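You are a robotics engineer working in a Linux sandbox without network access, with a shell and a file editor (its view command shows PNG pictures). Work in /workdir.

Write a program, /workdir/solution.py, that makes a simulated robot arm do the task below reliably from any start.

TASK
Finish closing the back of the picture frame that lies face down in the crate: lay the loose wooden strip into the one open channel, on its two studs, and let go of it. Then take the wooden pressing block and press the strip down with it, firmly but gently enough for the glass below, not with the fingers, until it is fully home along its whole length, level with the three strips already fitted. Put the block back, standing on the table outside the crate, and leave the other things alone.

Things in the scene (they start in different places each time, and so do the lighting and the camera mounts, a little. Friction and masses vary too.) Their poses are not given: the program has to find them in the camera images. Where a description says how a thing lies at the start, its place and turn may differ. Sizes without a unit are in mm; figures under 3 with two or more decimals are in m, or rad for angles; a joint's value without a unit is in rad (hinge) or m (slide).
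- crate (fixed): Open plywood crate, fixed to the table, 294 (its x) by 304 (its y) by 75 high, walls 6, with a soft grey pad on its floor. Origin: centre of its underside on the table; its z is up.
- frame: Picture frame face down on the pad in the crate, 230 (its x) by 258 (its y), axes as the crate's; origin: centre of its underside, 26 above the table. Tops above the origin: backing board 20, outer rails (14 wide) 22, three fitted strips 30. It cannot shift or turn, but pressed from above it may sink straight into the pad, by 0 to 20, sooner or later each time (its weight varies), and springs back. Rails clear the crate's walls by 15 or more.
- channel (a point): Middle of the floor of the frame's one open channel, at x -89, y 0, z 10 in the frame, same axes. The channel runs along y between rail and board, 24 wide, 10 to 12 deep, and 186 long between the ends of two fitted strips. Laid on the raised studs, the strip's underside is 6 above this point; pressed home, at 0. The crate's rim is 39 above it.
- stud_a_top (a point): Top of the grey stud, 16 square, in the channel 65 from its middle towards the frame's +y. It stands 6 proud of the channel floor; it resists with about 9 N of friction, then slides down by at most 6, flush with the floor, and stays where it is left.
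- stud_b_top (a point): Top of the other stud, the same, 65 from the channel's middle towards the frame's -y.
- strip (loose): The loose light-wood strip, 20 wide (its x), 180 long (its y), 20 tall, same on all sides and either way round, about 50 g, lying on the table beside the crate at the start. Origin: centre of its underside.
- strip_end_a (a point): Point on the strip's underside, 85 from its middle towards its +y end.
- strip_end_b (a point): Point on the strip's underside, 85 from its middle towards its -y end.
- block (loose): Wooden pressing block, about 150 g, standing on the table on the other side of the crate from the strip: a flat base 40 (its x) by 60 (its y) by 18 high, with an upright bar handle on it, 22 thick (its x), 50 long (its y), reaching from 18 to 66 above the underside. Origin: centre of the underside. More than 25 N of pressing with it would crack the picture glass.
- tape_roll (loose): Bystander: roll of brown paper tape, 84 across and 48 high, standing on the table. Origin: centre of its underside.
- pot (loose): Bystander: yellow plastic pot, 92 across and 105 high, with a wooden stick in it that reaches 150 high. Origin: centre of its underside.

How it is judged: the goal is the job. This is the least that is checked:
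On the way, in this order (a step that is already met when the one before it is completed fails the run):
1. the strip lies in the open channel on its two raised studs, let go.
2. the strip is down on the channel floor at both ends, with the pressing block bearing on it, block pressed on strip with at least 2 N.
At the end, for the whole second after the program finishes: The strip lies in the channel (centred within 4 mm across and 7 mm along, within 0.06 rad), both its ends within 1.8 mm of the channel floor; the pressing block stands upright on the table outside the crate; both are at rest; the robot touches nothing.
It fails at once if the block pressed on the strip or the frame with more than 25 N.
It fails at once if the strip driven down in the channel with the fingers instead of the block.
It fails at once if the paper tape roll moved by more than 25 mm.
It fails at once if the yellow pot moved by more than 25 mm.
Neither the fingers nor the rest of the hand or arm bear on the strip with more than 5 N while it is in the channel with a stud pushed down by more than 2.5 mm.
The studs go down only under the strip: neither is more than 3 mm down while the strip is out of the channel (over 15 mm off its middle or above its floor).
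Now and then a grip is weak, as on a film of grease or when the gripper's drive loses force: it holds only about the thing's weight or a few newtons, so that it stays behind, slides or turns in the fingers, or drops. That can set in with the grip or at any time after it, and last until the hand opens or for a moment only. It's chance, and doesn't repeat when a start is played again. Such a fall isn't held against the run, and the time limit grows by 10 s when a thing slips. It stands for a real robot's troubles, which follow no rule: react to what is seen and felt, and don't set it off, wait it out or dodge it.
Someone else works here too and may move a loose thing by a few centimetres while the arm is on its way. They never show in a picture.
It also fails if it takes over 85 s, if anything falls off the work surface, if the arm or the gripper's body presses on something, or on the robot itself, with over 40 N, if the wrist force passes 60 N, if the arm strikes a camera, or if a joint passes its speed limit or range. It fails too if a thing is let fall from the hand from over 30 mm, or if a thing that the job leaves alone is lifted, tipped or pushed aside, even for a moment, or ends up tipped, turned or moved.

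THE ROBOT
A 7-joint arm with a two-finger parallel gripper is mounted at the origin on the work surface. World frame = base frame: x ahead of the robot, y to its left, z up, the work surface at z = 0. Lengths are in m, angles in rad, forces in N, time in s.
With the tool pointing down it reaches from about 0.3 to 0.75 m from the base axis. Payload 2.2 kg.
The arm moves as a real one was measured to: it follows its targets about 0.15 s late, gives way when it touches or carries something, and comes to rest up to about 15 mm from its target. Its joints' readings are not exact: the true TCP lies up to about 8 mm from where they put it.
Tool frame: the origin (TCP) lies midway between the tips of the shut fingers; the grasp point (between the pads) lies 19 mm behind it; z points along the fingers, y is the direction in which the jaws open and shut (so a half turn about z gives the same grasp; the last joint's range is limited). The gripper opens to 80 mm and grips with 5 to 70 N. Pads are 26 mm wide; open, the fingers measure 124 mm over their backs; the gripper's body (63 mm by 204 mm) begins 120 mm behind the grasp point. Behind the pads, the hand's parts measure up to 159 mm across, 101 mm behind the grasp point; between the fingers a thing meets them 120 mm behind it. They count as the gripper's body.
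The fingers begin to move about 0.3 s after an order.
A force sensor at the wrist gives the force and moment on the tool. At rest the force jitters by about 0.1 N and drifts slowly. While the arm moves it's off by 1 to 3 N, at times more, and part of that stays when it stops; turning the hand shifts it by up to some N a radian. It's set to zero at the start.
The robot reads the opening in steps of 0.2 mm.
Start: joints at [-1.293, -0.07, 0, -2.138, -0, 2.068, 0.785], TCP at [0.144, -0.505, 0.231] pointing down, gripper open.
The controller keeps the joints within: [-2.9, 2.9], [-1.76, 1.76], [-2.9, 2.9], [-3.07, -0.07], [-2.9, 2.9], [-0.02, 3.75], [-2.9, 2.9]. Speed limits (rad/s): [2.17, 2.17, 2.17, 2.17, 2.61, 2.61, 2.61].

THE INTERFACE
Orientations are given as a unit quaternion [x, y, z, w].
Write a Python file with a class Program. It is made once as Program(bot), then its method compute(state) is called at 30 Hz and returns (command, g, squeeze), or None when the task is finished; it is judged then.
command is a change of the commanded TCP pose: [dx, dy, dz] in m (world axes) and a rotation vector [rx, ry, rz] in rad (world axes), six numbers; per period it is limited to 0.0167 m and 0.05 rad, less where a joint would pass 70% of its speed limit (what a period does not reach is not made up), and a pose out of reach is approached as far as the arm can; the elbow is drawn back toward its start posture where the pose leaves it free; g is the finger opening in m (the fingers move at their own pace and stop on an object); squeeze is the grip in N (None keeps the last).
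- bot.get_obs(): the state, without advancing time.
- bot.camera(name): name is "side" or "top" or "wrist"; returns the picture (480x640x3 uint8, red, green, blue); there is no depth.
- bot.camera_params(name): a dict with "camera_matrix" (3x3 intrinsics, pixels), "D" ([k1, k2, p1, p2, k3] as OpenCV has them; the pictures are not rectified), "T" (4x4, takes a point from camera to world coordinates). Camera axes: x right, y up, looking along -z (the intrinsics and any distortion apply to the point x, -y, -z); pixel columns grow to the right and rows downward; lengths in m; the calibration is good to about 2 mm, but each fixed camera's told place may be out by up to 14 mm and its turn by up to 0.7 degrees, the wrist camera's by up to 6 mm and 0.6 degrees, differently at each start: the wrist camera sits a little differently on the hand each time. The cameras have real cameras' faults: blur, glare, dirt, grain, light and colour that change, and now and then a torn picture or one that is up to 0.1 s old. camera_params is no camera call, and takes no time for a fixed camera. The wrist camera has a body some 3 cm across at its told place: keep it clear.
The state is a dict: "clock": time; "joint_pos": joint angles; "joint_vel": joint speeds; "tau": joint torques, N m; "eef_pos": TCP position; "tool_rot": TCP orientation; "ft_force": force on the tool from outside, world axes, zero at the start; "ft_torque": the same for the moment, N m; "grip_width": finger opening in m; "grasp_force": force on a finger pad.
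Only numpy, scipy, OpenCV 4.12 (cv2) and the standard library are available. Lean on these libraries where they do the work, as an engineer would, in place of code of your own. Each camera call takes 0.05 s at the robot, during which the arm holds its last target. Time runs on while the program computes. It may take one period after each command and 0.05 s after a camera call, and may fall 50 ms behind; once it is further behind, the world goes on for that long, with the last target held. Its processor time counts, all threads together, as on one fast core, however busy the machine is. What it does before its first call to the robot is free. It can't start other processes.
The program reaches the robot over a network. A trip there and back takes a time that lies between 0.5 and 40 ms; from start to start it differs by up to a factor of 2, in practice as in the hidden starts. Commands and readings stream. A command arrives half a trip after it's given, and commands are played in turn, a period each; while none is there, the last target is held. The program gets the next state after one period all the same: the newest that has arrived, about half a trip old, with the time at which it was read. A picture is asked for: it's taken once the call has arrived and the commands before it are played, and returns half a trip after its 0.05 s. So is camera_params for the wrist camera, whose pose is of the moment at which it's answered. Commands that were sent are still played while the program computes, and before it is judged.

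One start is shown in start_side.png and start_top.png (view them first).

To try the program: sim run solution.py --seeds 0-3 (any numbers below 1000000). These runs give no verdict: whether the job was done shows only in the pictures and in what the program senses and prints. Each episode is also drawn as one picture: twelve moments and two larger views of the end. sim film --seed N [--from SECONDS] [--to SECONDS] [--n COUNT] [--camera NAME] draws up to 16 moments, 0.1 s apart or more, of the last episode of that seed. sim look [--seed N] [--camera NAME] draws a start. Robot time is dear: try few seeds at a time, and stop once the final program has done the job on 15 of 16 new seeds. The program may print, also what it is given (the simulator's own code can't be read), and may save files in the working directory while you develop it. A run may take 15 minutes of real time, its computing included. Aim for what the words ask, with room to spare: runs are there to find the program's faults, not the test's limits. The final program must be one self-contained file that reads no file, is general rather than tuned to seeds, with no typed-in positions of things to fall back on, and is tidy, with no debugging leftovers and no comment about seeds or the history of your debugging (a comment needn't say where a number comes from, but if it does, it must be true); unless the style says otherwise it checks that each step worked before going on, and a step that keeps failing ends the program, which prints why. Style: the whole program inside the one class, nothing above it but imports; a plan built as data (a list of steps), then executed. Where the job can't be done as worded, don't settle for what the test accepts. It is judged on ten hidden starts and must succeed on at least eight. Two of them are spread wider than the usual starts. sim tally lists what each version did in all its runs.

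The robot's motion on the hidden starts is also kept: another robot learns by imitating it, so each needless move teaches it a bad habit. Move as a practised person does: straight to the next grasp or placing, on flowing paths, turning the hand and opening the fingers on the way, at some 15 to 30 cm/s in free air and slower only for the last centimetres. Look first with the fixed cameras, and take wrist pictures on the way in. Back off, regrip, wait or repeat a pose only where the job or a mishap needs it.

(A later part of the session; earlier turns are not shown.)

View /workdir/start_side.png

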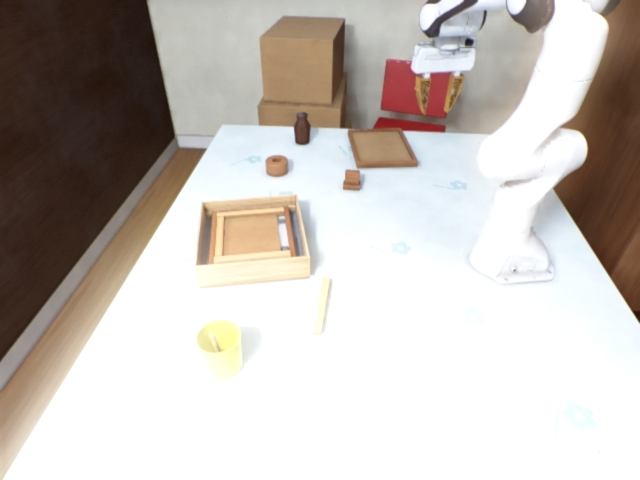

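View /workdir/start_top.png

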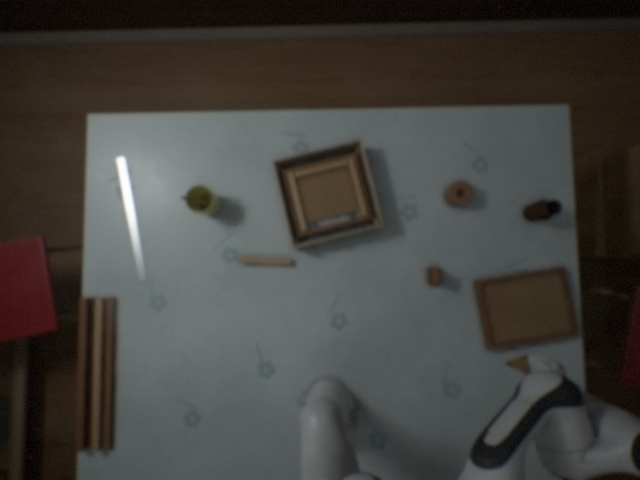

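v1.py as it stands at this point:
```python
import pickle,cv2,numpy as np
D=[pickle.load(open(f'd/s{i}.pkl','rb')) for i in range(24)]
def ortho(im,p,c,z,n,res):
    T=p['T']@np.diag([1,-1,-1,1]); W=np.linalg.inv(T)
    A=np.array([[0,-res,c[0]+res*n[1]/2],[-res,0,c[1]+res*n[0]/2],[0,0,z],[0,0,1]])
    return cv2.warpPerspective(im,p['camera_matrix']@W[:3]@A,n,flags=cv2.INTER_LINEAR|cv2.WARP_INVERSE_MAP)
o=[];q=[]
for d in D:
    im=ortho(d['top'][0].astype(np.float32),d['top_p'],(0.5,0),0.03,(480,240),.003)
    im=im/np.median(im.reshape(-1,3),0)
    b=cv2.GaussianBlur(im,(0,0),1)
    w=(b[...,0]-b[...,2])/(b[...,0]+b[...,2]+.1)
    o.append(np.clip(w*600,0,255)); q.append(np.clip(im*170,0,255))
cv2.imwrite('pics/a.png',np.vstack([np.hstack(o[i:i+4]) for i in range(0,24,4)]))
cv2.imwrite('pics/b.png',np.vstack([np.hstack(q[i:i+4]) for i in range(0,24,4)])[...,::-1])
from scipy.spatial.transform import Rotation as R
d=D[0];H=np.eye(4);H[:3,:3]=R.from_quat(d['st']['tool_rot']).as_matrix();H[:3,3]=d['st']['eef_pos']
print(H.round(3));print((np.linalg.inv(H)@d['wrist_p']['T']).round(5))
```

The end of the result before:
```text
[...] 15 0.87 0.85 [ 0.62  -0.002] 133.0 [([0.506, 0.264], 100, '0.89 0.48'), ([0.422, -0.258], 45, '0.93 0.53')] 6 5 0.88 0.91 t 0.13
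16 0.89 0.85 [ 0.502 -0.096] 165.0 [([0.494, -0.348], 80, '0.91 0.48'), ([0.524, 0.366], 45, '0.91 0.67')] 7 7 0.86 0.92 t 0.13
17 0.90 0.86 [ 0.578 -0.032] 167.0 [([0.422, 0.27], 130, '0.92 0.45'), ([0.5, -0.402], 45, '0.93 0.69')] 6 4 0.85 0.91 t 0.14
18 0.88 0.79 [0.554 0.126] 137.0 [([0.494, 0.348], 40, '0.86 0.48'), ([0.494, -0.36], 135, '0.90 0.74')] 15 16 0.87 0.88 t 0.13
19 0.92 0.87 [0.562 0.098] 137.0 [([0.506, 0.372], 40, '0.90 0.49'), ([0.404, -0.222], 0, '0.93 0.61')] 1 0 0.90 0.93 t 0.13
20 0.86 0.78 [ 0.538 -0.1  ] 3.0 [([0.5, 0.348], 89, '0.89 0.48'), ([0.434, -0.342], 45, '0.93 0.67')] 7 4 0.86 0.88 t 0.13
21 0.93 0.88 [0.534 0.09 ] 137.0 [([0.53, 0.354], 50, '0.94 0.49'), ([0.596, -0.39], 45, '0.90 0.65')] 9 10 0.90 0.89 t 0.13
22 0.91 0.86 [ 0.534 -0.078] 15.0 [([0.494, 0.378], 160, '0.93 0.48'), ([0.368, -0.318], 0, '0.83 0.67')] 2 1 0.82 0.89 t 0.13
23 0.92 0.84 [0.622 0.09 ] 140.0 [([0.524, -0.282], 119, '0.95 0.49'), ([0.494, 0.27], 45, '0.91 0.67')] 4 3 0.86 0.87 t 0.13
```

```bash
cd /workdir; cat > probe2.py <<'E'
import numpy as np, cv2, pickle, time
from scipy.spatial.transform import Rotation as R
class Program:
    def __init__(s,bot):
        s.bot=bot; s.g=s.run(); s.log=[]; s.ims=[]; s.w=.08
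    def compute(s,st):
        s.st=st
        return next(s.g,None)
    def go(s,p,yaw,T,hold):
        p0=s.p.copy();y0=s.y;n=int(T*30)
        for i in range(1,n+1+int(hold*30)):
            u=min(i/n,1);u=u*u*(3-2*u)
            p1=p0+(np.array(p)-p0)*u;y1=y0+(yaw-y0)*u
            c=np.r_[p1-s.p,0,0,y1-s.y];s.p=p1;s.y=y1
            s.log.append((s.st,s.p,s.y))
            yield c,s.w,20
    def snap(s):
        t0=s.bot.get_obs()['clock'];im=s.bot.camera('wrist');o=s.bot.get_obs();p=s.bot.camera_params('wrist');print(s.st['clock'],t0,o['clock'],s.bot.get_obs()['clock'])
        s.ims.append((im,p,o))
    def run(s):
        s.p=s.st['eef_pos'].copy();s.y=-1.293
        s.snap();s.w=.05
        yield from s.go((.608,-.198,.14),0,2.5,1);s.snap()
        yield from s.go((.608,-.198,.05),0,.8,1);s.snap()
        yield from s.go((.608,-.198,.15),0,.8,0);s.w=.02
        yield from s.go((.508,.144,.15),.7,1.8,1);s.snap()
        yield from s.go((.508,.144,.09),.7,.6,1);s.snap()
        for d in ((.012,0,0),(0,0,0),(0,.012,0),(0,0,0),(0,0,.012),(0,0,0)):
            yield from s.go(np.array((.508,.144,.09))+d,.7,1,.4)
        yield from s.go((.508,.144,.17),.7,.6,0);s.w=.06
        yield from s.go((.554,.402,.17),.35,1.5,1);s.snap()
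        yield from s.go((.554,.402,.09),.35,.8,1);s.snap()
        pickle.dump((s.log,s.ims),open('d/p2.pkl','wb'))
E
sim run probe2.py --seeds 0; python3 -c "import matplotlib; print('mpl')"; cat > plot.py <<'E'
import cv2,numpy as np
def plot(t,rows,fn,W=1800,H=230):
    out=[]
    for name,Y in rows:
        Y=np.array(Y,float).reshape(len(t),-1);im=np.full((H,W,3),255,np.uint8);lo,hi=Y.min(),Y.max()+1e-9
        X=60+(t-t[0])/(t[-1]-t[0])*(W-70);f=lambda y:H-15-(y-lo)/(hi-lo)*(H-30)
        st=10**np.floor(np.log10((hi-lo)/2.5)); st*=(1 if (hi-lo)/st<10 else 2)
        for g in np.arange(np.ceil(lo/st)*st,hi,st): cv2.line(im,(60,int(f(g))),(W,int(f(g))),(220,)*3);cv2.putText(im,'%.4g'%round(g,6),(2,int(f(g))+4),0,.4,(0,0,0))
        for g in range(int(t[0])+1,int(t[-1])+1): x=int(np.interp(g,t,X));cv2.line(im,(x,0),(x,H),(220,)*3);cv2.putText(im,str(g),(x,H-2),0,.4,(0,0,0))
        for y,c in zip(Y.T,((0,0,255),(0,150,0),(255,0,0),(0,0,0),(200,0,200),(0,180,200),(150,150,0))): cv2.polylines(im,[np.c_[X,f(y)].astype(np.int32)],False,c,1,cv2.LINE_AA)
        cv2.putText(im,name,(70,14),0,.5,(0,0,0));out.append(im)
    cv2.imwrite(fn,np.vstack(out))
E
python3 - <<'E'
import pickle,numpy as np,cv2
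from plot import plot
from scipy.spatial.transform import Rotation as R
L,I=pickle.load(open('d/p2.pkl','rb'))
t=np.array([l[0]['clock'] for l in L]);P=np.array([l[0]['eef_pos'] for l in L]);C=np.array([l[1] for l in L])
E=[np.degrees((R.from_quat(l[0]['tool_rot'])*R.from_euler('xz',[np.pi,l[2]]).inv()).as_rotvec()) for l in L]
plot(t,[('pos',P),('err mm',np.clip((P-C)*1e3,-20,20)),('near',np.clip(np.c_[P-(.508,.144,.09),C-(.508,.144,.09)]*1e3,-15,20)),('rot',np.clip(E,-3,3)),('F',[l[0]['ft_force'] for l in L]),('w',[l[0]['grip_width'] for l in L])],'pics/a.png')
im=[i[0] for i in I[1:]]
cv2.imwrite('pics/b.png',np.vstack([np.hstack(im[:3]),np.hstack(im[3:])])[...,::-1])
E
```

View /workdir/pics/a.png

View /workdir/pics/b.png

```text
seed 0: ran (25.84 s)
  peaks (forces smoothed over 0.04 s; joint_speed as a share of its limit): {'wrist_N': 1.9, 'joint_speed': 0.3}
  printed:
    0.0 0.0 0.0667 0.0917
    3.5917 3.5917 3.6667 3.7
    5.5 5.5 5.5833 5.6083
    9.2083 9.2083 9.2917 9.3167
    10.9167 10.9167 10.9917 11.0167
    22.5167 22.5167 22.5917 22.625
    24.425 24.425 24.5083 24.5333
seed 0 drawn, picture: /workdir/pics/film_25_0.png
1 run
Traceback (most recent call last):
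  File "<string>", line 1, in <module>
    import matplotlib; print('mpl')
    ^^^^^^^^^^^^^^^^^
ModuleNotFoundError: No module named 'matplotlib'
```

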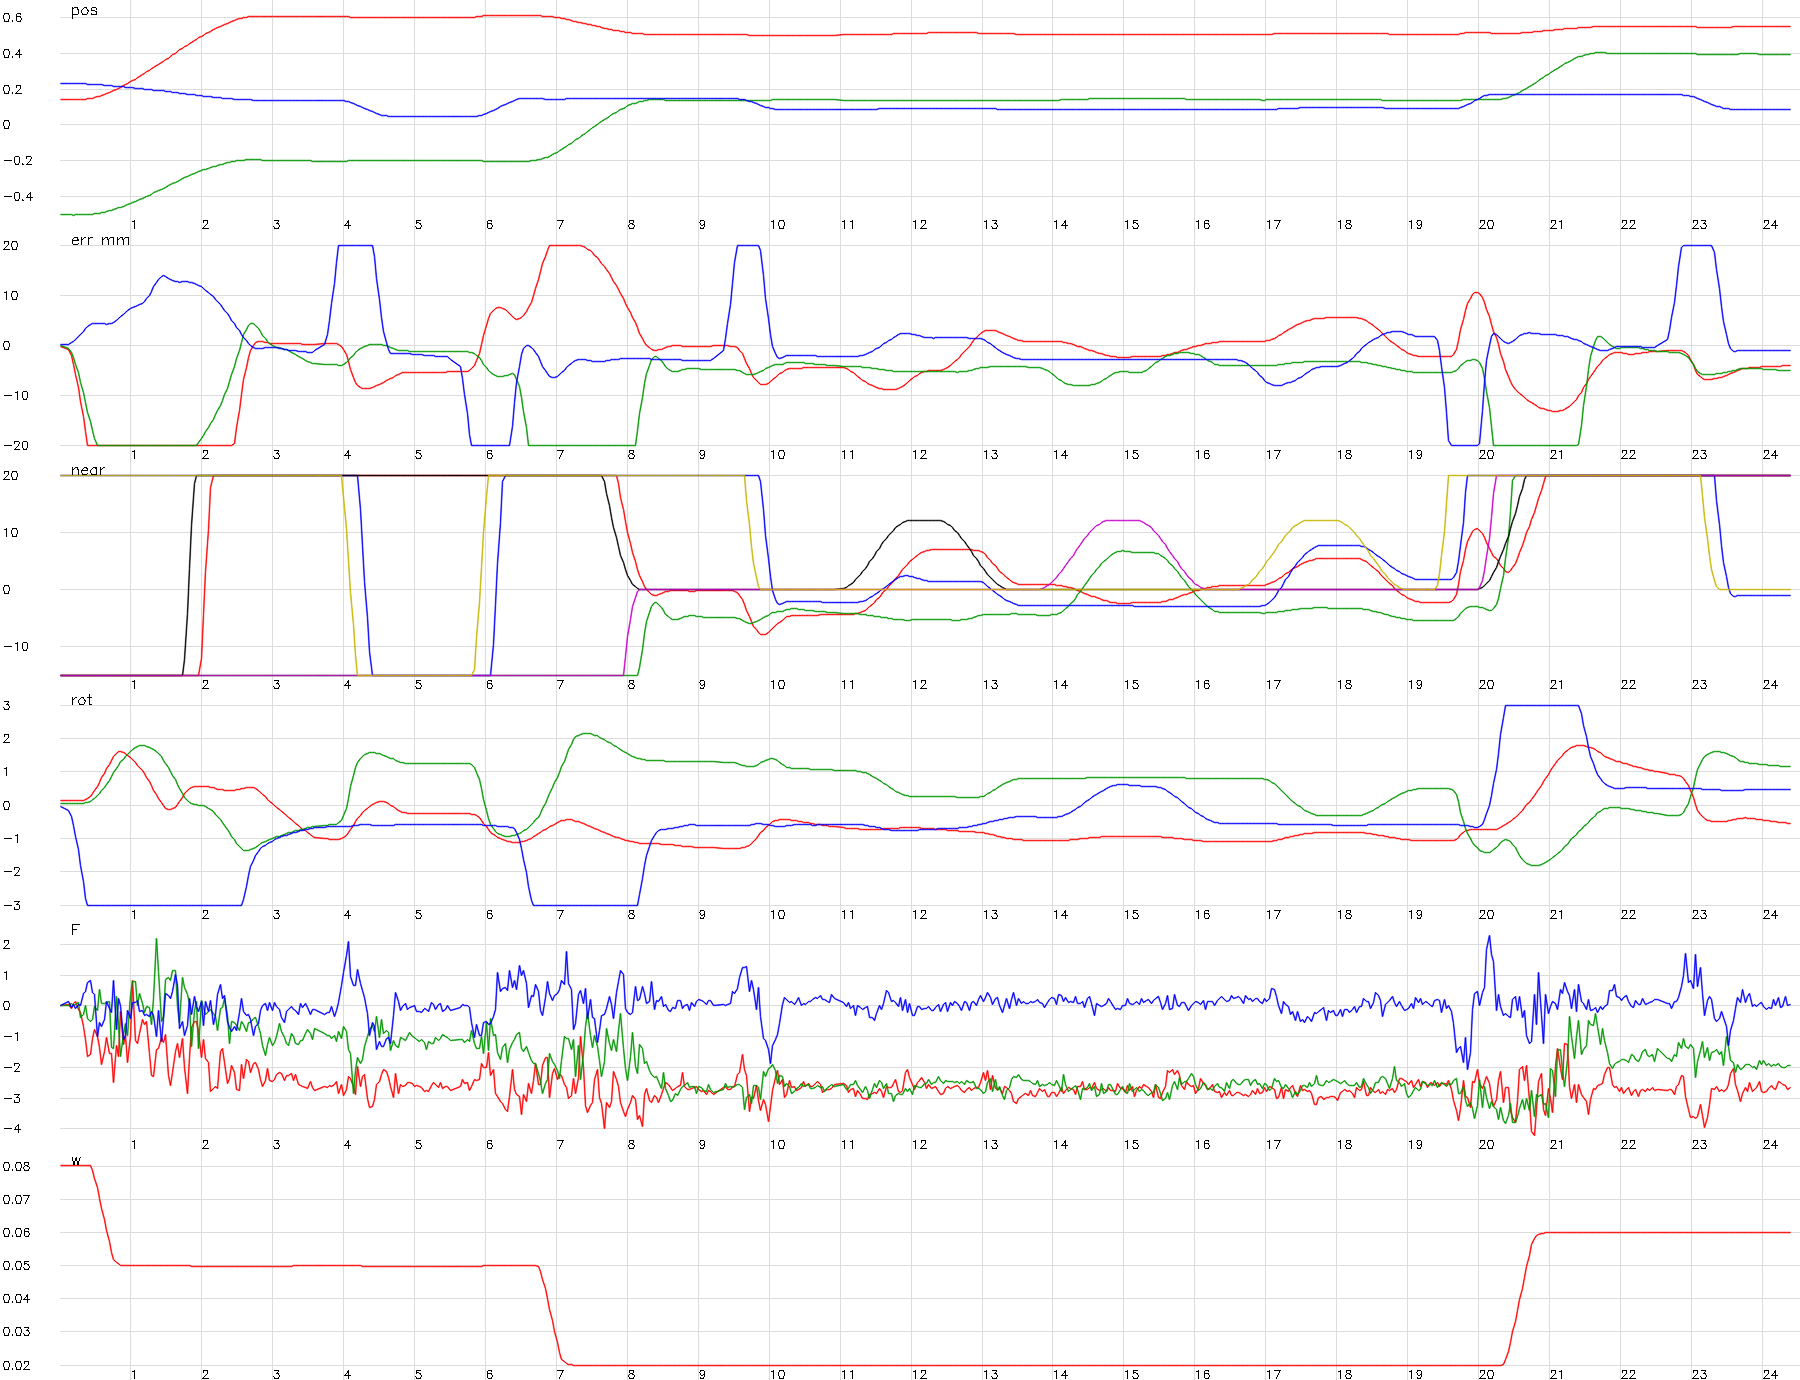

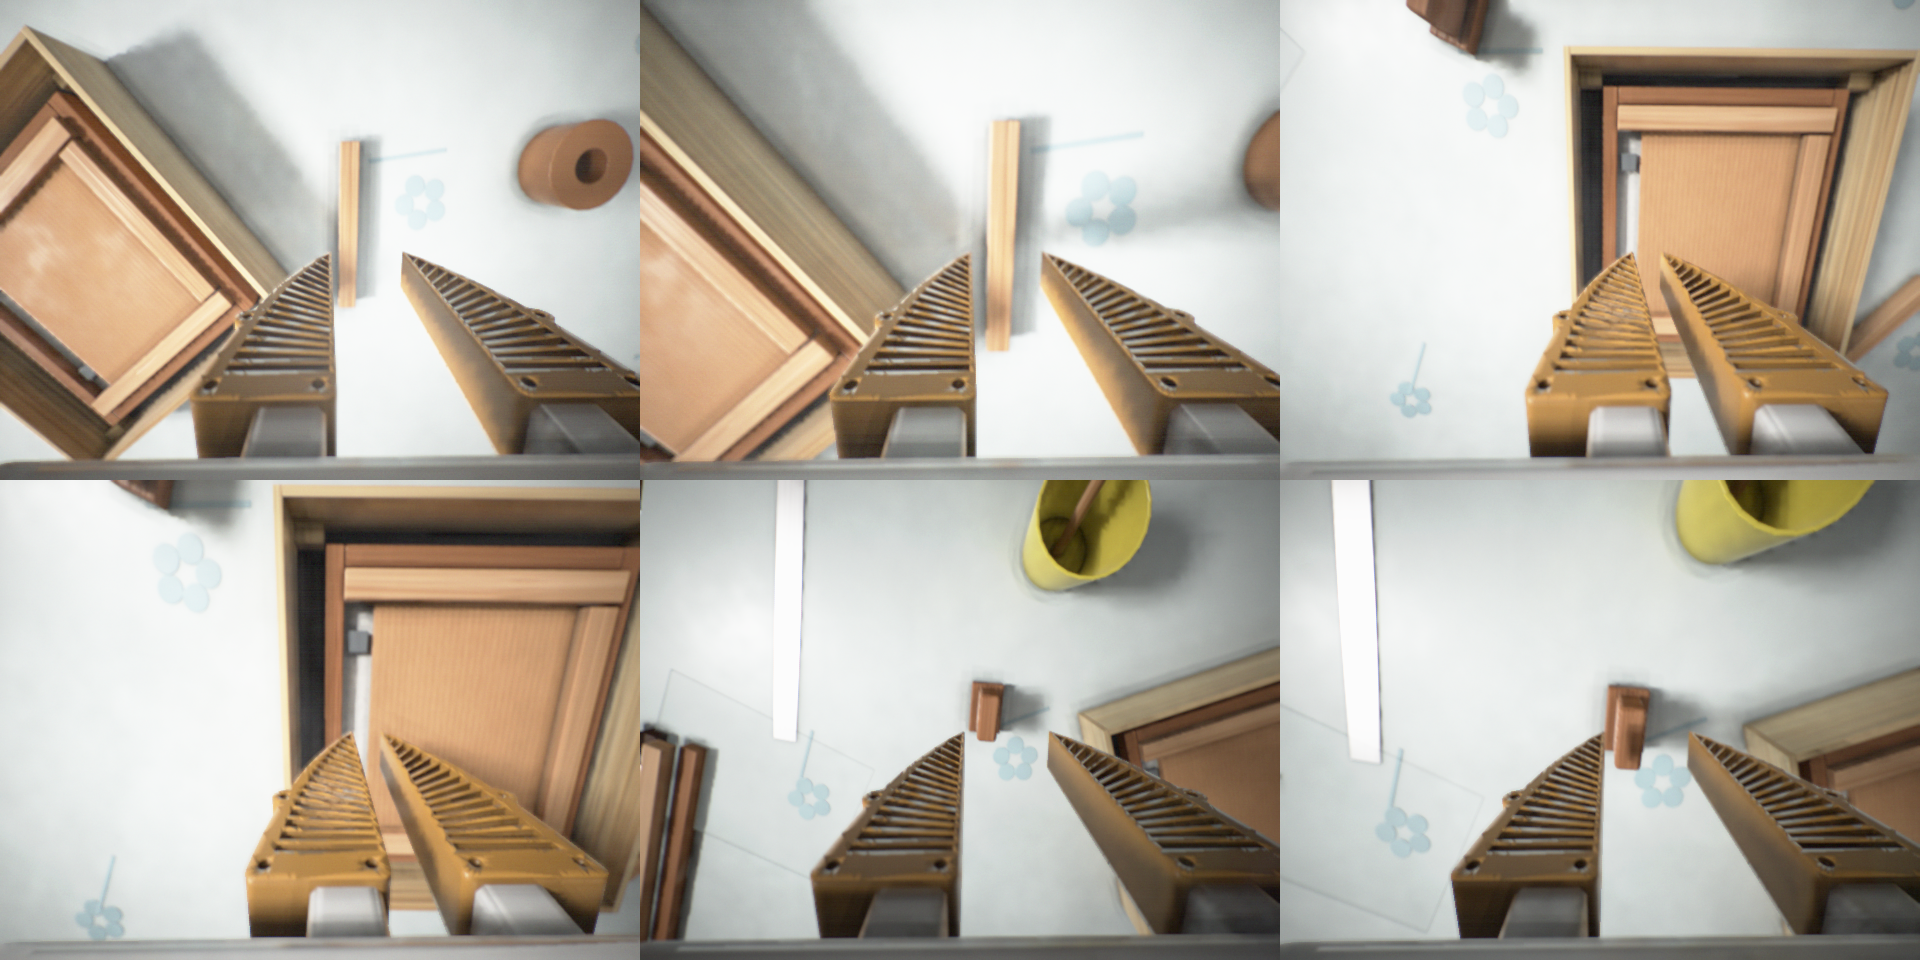

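```bash
cd /workdir; cat > kin.py <<'E'
import numpy as np
from scipy.spatial.transform import Rotation as R
DH=[(0,.333,0),(0,0,-1),(0,.316,1),(.0825,0,1),(-.0825,.384,-1),(0,0,1),(.088,0,1)]
def frames(q):
    T=np.eye(4);o=[]
    for (a,d,al),t in zip(DH,q):
        ca,sa=np.cos(al*np.pi/2),np.sin(al*np.pi/2);c,s=np.cos(t),np.sin(t)
        T=T@np.array([[c,-s,0,a],[s*ca,c*ca,-sa,-d*sa],[s*sa,c*sa,ca,d*ca],[0,0,0,1]]);o.append(T)
    return np.array(o)
def jac(q,p):
    F=frames(q);return np.vstack([np.cross(F[:,:3,2],p-F[:,:3,3]).T,F[:,:3,2].T])
E
cat > id.py <<'E'
import pickle
from kin import *
from plot import plot
np.set_printoptions(precision=4,suppress=True,linewidth=150)
L,I=pickle.load(open('d/p2.pkl','rb'))
for l in L[::200]:
    F=frames(l[0]['joint_pos'])[-1];print(np.linalg.inv(F)@np.r_[l[0]['eef_pos'],1],l[0]['joint_pos'])
t=np.array([l[0]['clock'] for l in L]);Q=np.array([l[0]['joint_pos'] for l in L]);V=np.array([l[0]['joint_vel'] for l in L]);T=np.array([l[0]['tau'] for l in L])
E=np.array([np.r_[l[1]-l[0]['eef_pos'],(R.from_euler('xz',[np.pi,l[2]])*R.from_quat(l[0]['tool_rot']).inv()).as_rotvec()] for l in L])
J=np.array([jac(l[0]['joint_pos'],l[0]['eef_pos']) for l in L])
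dq=np.array([np.linalg.pinv(j)@e for j,e in zip(J,E)])
plot(t,[(f'j{j+1} dq mrad, vel*100'+(' tau*10' if j%2==0 else ''),np.clip(np.c_[dq[:,j]*1e3,V[:,j]*100,T[:,j]*10*(j%2==0)],-30,30)) for j in range(7)],'pics/a.png',H=220)
E
python3 id.py
```

View /workdir/pics/a.png

```text
[-0.     -0.      0.3123  1.    ] [-1.293  -0.0709  0.     -2.1411 -0.      2.0678  0.785 ]
[-0.     -0.      0.3123  1.    ] [-0.3409  0.3188  0.0942 -1.8589 -0.0503  2.1662  0.4963]
[-0.     -0.      0.3123  1.    ] [ 0.2174  0.1495  0.0562 -2.2658 -0.0335  2.3964  0.3893]
[-0.     -0.      0.3123  1.    ] [ 0.2937  0.0218  0.031  -2.1955 -0.0171  2.2368  0.4415]
```

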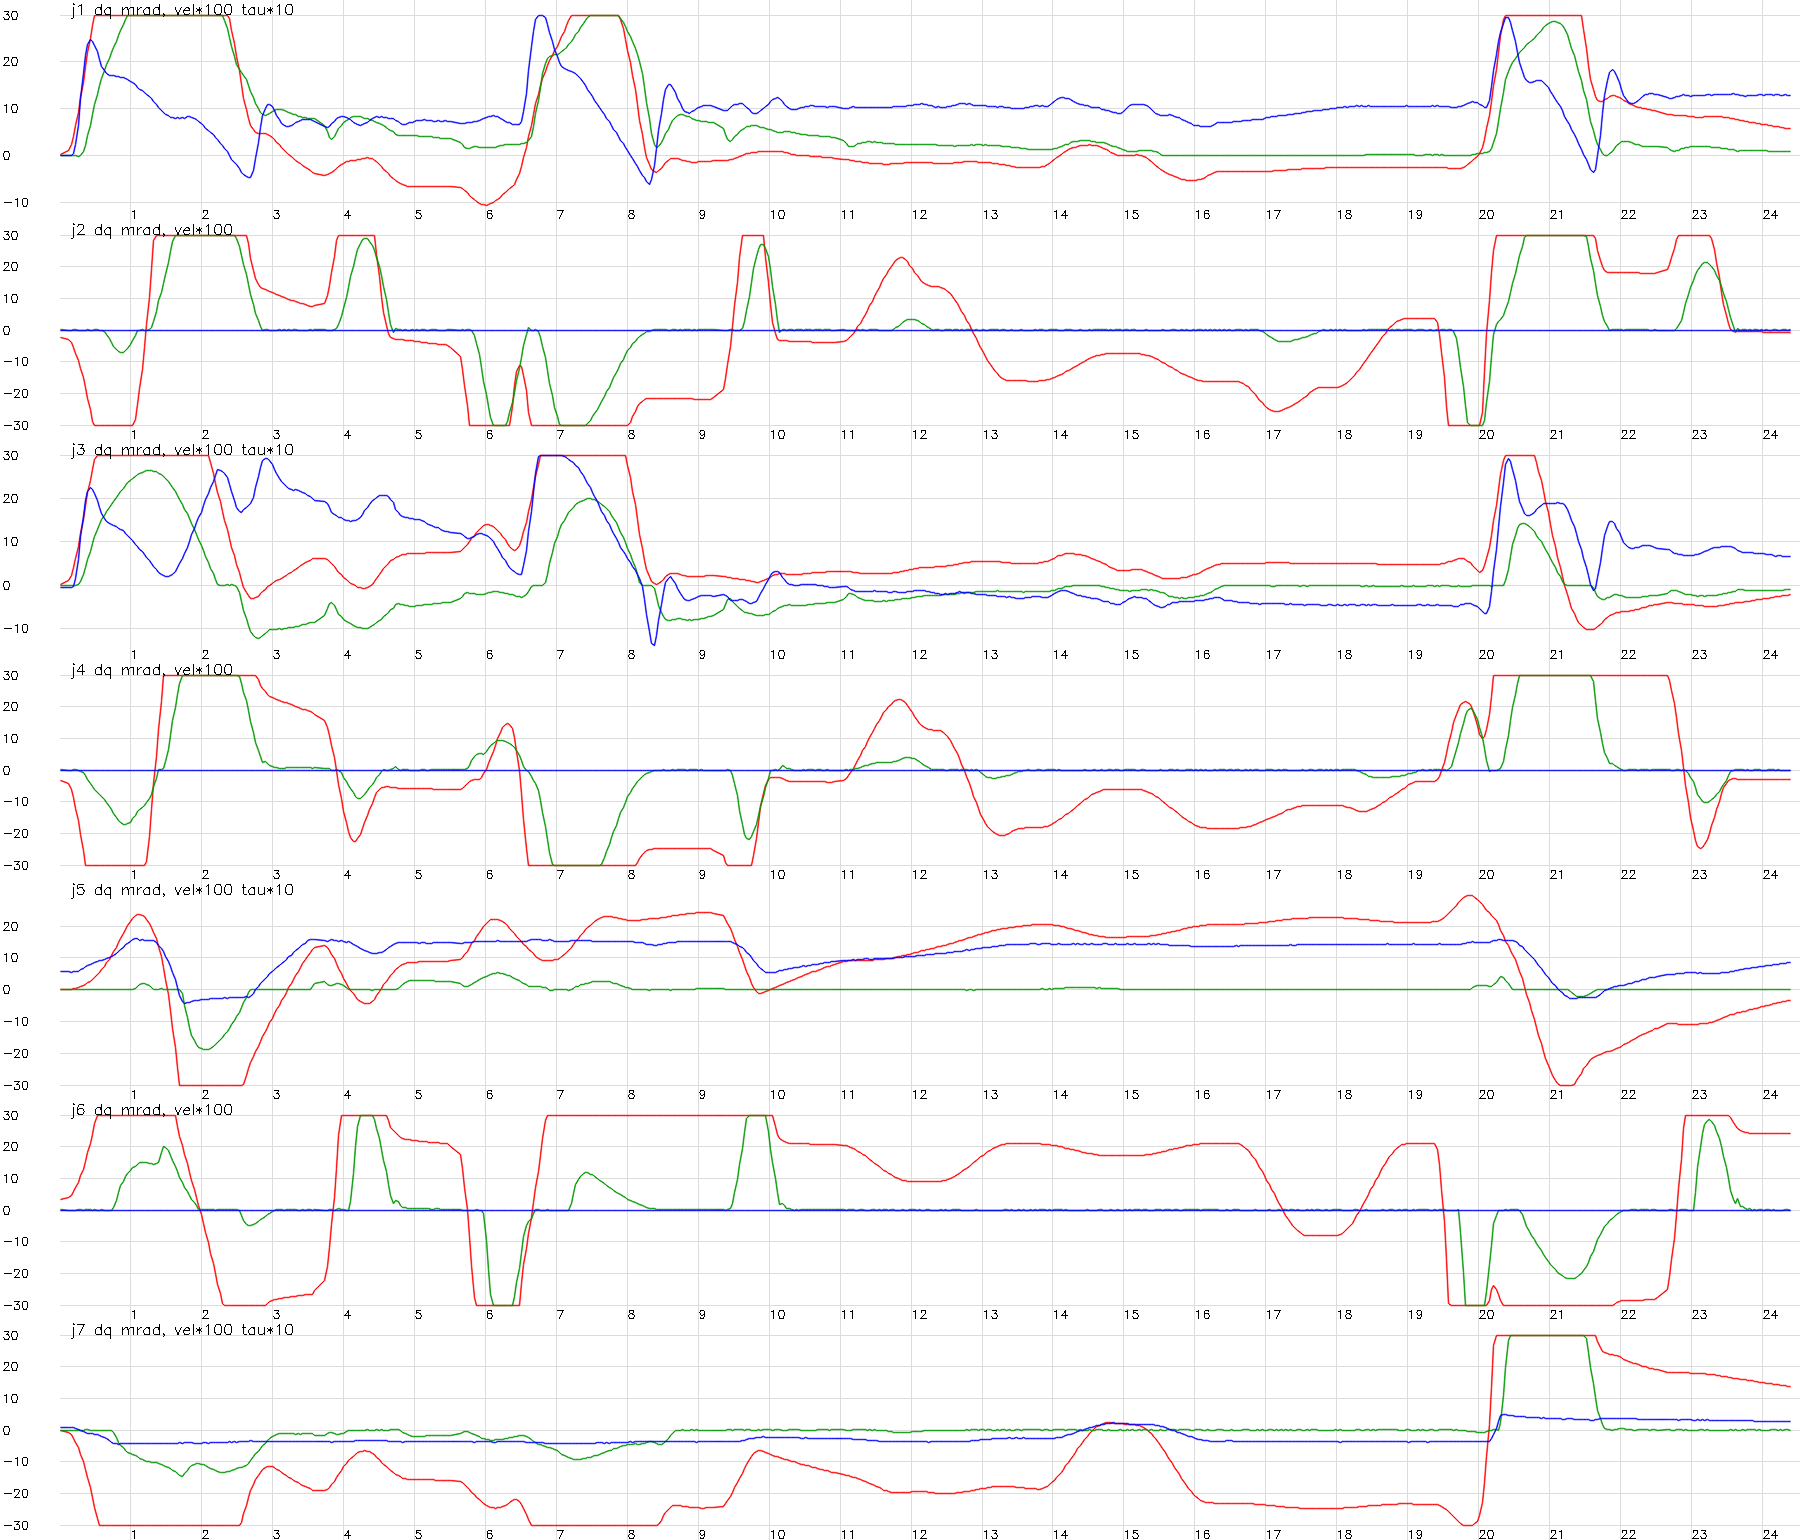

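```bash
cd /workdir; cat >> kin.py <<'E'
def fk(q):
    F=frames(q)[-1];return F[:3,3]+F[:3,2]*.3123,R.from_matrix(F[:3,:3])*R.from_euler('z',-np.pi/4)
Q0=np.array([-1.293,-.07,0,-2.138,0,2.068,.785])
def ik(q,p,r,k):
    for it in range(3):
        a,b=fk(q);J=jac(q,a);Ji=np.linalg.pinv(J)
        q=q+Ji@np.r_[p-a,(r*b.inv()).as_rotvec()]+(it==0)*k*(np.eye(7)-Ji@J)@(Q0-q)
    return q
MS=[4.97,.647,3.23,3.59,1.23,1.67,.735+1.0]
CM=np.array([[.004,.002,-.048],[-.003,-.029,.0035],[.0275,.039,-.0665],[-.053,.104,.027],[-.012,.041,-.038],[.06,-.014,-.0105],[.005,0,.125]])
IN=[.01,.02,.03,.025,.025,.004,.012]
def mass(q):
    F=frames(q);M=np.zeros((7,7))
    for i in range(7):
        c=F[i,:3,:3]@CM[i]+F[i,:3,3];Jv=np.cross(F[:i+1,:3,2],c-F[:i+1,:3,3]);Jw=F[:i+1,:3,2]
        M[:i+1,:i+1]+=MS[i]*Jv@Jv.T+IN[i]*Jw@Jw.T
    return M
def greg(q):
    F=frames(q);Y=np.zeros((7,7,3))
    for i in range(7):
        for k in range(3): Y[:i+1,i,k]=np.cross(F[:i+1,:3,2],F[i,:3,k])[:,2]
    return Y.reshape(7,-1)
E
sed -i '$d' id.py; cat >> id.py <<'E'
G=np.array([greg(q) for q in Q]);best=[]
for k in(.01,.015,.02,.025,.03):
  q=Q0.copy();QD=[];p0,r0=fk(Q0)
  for l in L: q=ik(q,p0+l[1]-L[0][0]['eef_pos'],R.from_euler('z',l[2]+1.293)*r0,k);QD.append(q)
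  QD=np.array(QD);tc=np.r_[t[1:]-1/30,t[-1]]
  for d in(.02,.035,.05,.065,.08,.1):
    D=np.array([np.interp(t-d,tc,x) for x in QD.T]).T-Q
    def cols(X): return np.concatenate([X[:,:,None]*np.eye(7),np.einsum('nij,nik,nk->nj',J[:,:3],J[:,:3],X)[...,None],np.einsum('nij,nik,nk->nj',J[:,3:],J[:,3:],X)[...,None]],2)
    A=np.concatenate([cols(D),-cols(V),G],2).reshape(len(t)*7,-1)
    x=np.linalg.lstsq(A,T.ravel(),rcond=1e-7)[0];best.append((np.std(A@x-T.ravel()),k,d,x))
best.sort(key=lambda b:b[0])
for b in best[:4]:print(b[:3],b[3][:18])
Ac=np.gradient(V,t,axis=0);MA=np.array([mass(q)@a for q,a in zip(Q,Ac)])
dg=lambda X:X[:,:,None]*np.eye(7)
A=np.concatenate([dg(np.sign(V)),dg(V),dg(Ac),G],2);m=abs(V)>.015
x=np.linalg.lstsq(A[m],(T-MA)[m],rcond=1e-4)[0];print(x[:21].reshape(3,7),np.std(A[m]@x-(T-MA)[m]))
E
python3 id.py; which gcc
```

```text
[-0.     -0.      0.3123  1.    ] [-1.293  -0.0709  0.     -2.1411 -0.      2.0678  0.785 ]
[-0.     -0.      0.3123  1.    ] [-0.3409  0.3188  0.0942 -1.8589 -0.0503  2.1662  0.4963]
[-0.     -0.      0.3123  1.    ] [ 0.2174  0.1495  0.0562 -2.2658 -0.0335  2.3964  0.3893]
[-0.     -0.      0.3123  1.    ] [ 0.2937  0.0218  0.031  -2.1955 -0.0171  2.2368  0.4415]
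(np.float64(0.5647436046318824), 0.03, 0.02) [-1.6947 28.6096 -0.9186 22.7843 -0.4815 18.049  -1.2295 24.6198 -7.4575  2.4204  3.9271  0.7996  5.4892 -8.3341  1.9261 -1.303  -8.8194 -1.7172]
(np.float64(0.5653362130408013), 0.025, 0.02) [-1.6965 28.3514 -0.9211 22.6909 -0.4744 17.9938 -1.219  23.9182 -7.4075  2.4428  3.8818  0.8281  5.4737 -8.3206  1.9127 -1.294  -8.9736 -1.7081]
(np.float64(0.5658709006008742), 0.02, 0.02) [-1.6989 28.0363 -0.9248 22.5503 -0.4724 17.9199 -1.2032 23.1111 -7.346   2.4683  3.8208  0.8563  5.4442 -8.2883  1.8971 -1.2819 -9.1477 -1.6965]
(np.float64(0.56613426867952), 0.03, 0.035) [-1.7022 28.8945 -0.9152 24.8725 -0.4621 19.0395 -1.2763 25.6362 -7.9896  2.4428  3.6666  0.8281  5.7812 -8.3759  2.0377 -1.3122 -9.0001 -1.7269]
[[ 0.9566  1.6154  0.8133  0.7265  1.0251  0.9566  0.3933]
 [ 0.8813  0.4864  1.0909 -0.1282  0.1285 -0.1163 -0.0201]
 [ 0.0018  0.2619 -0.2519  0.0978  0.0143  0.0342  0.0349]] 0.1455445515003767
which: no gcc in (/usr/local/sbin:/usr/local/bin:/usr/sbin:/usr/bin:/sbin:/bin)
```

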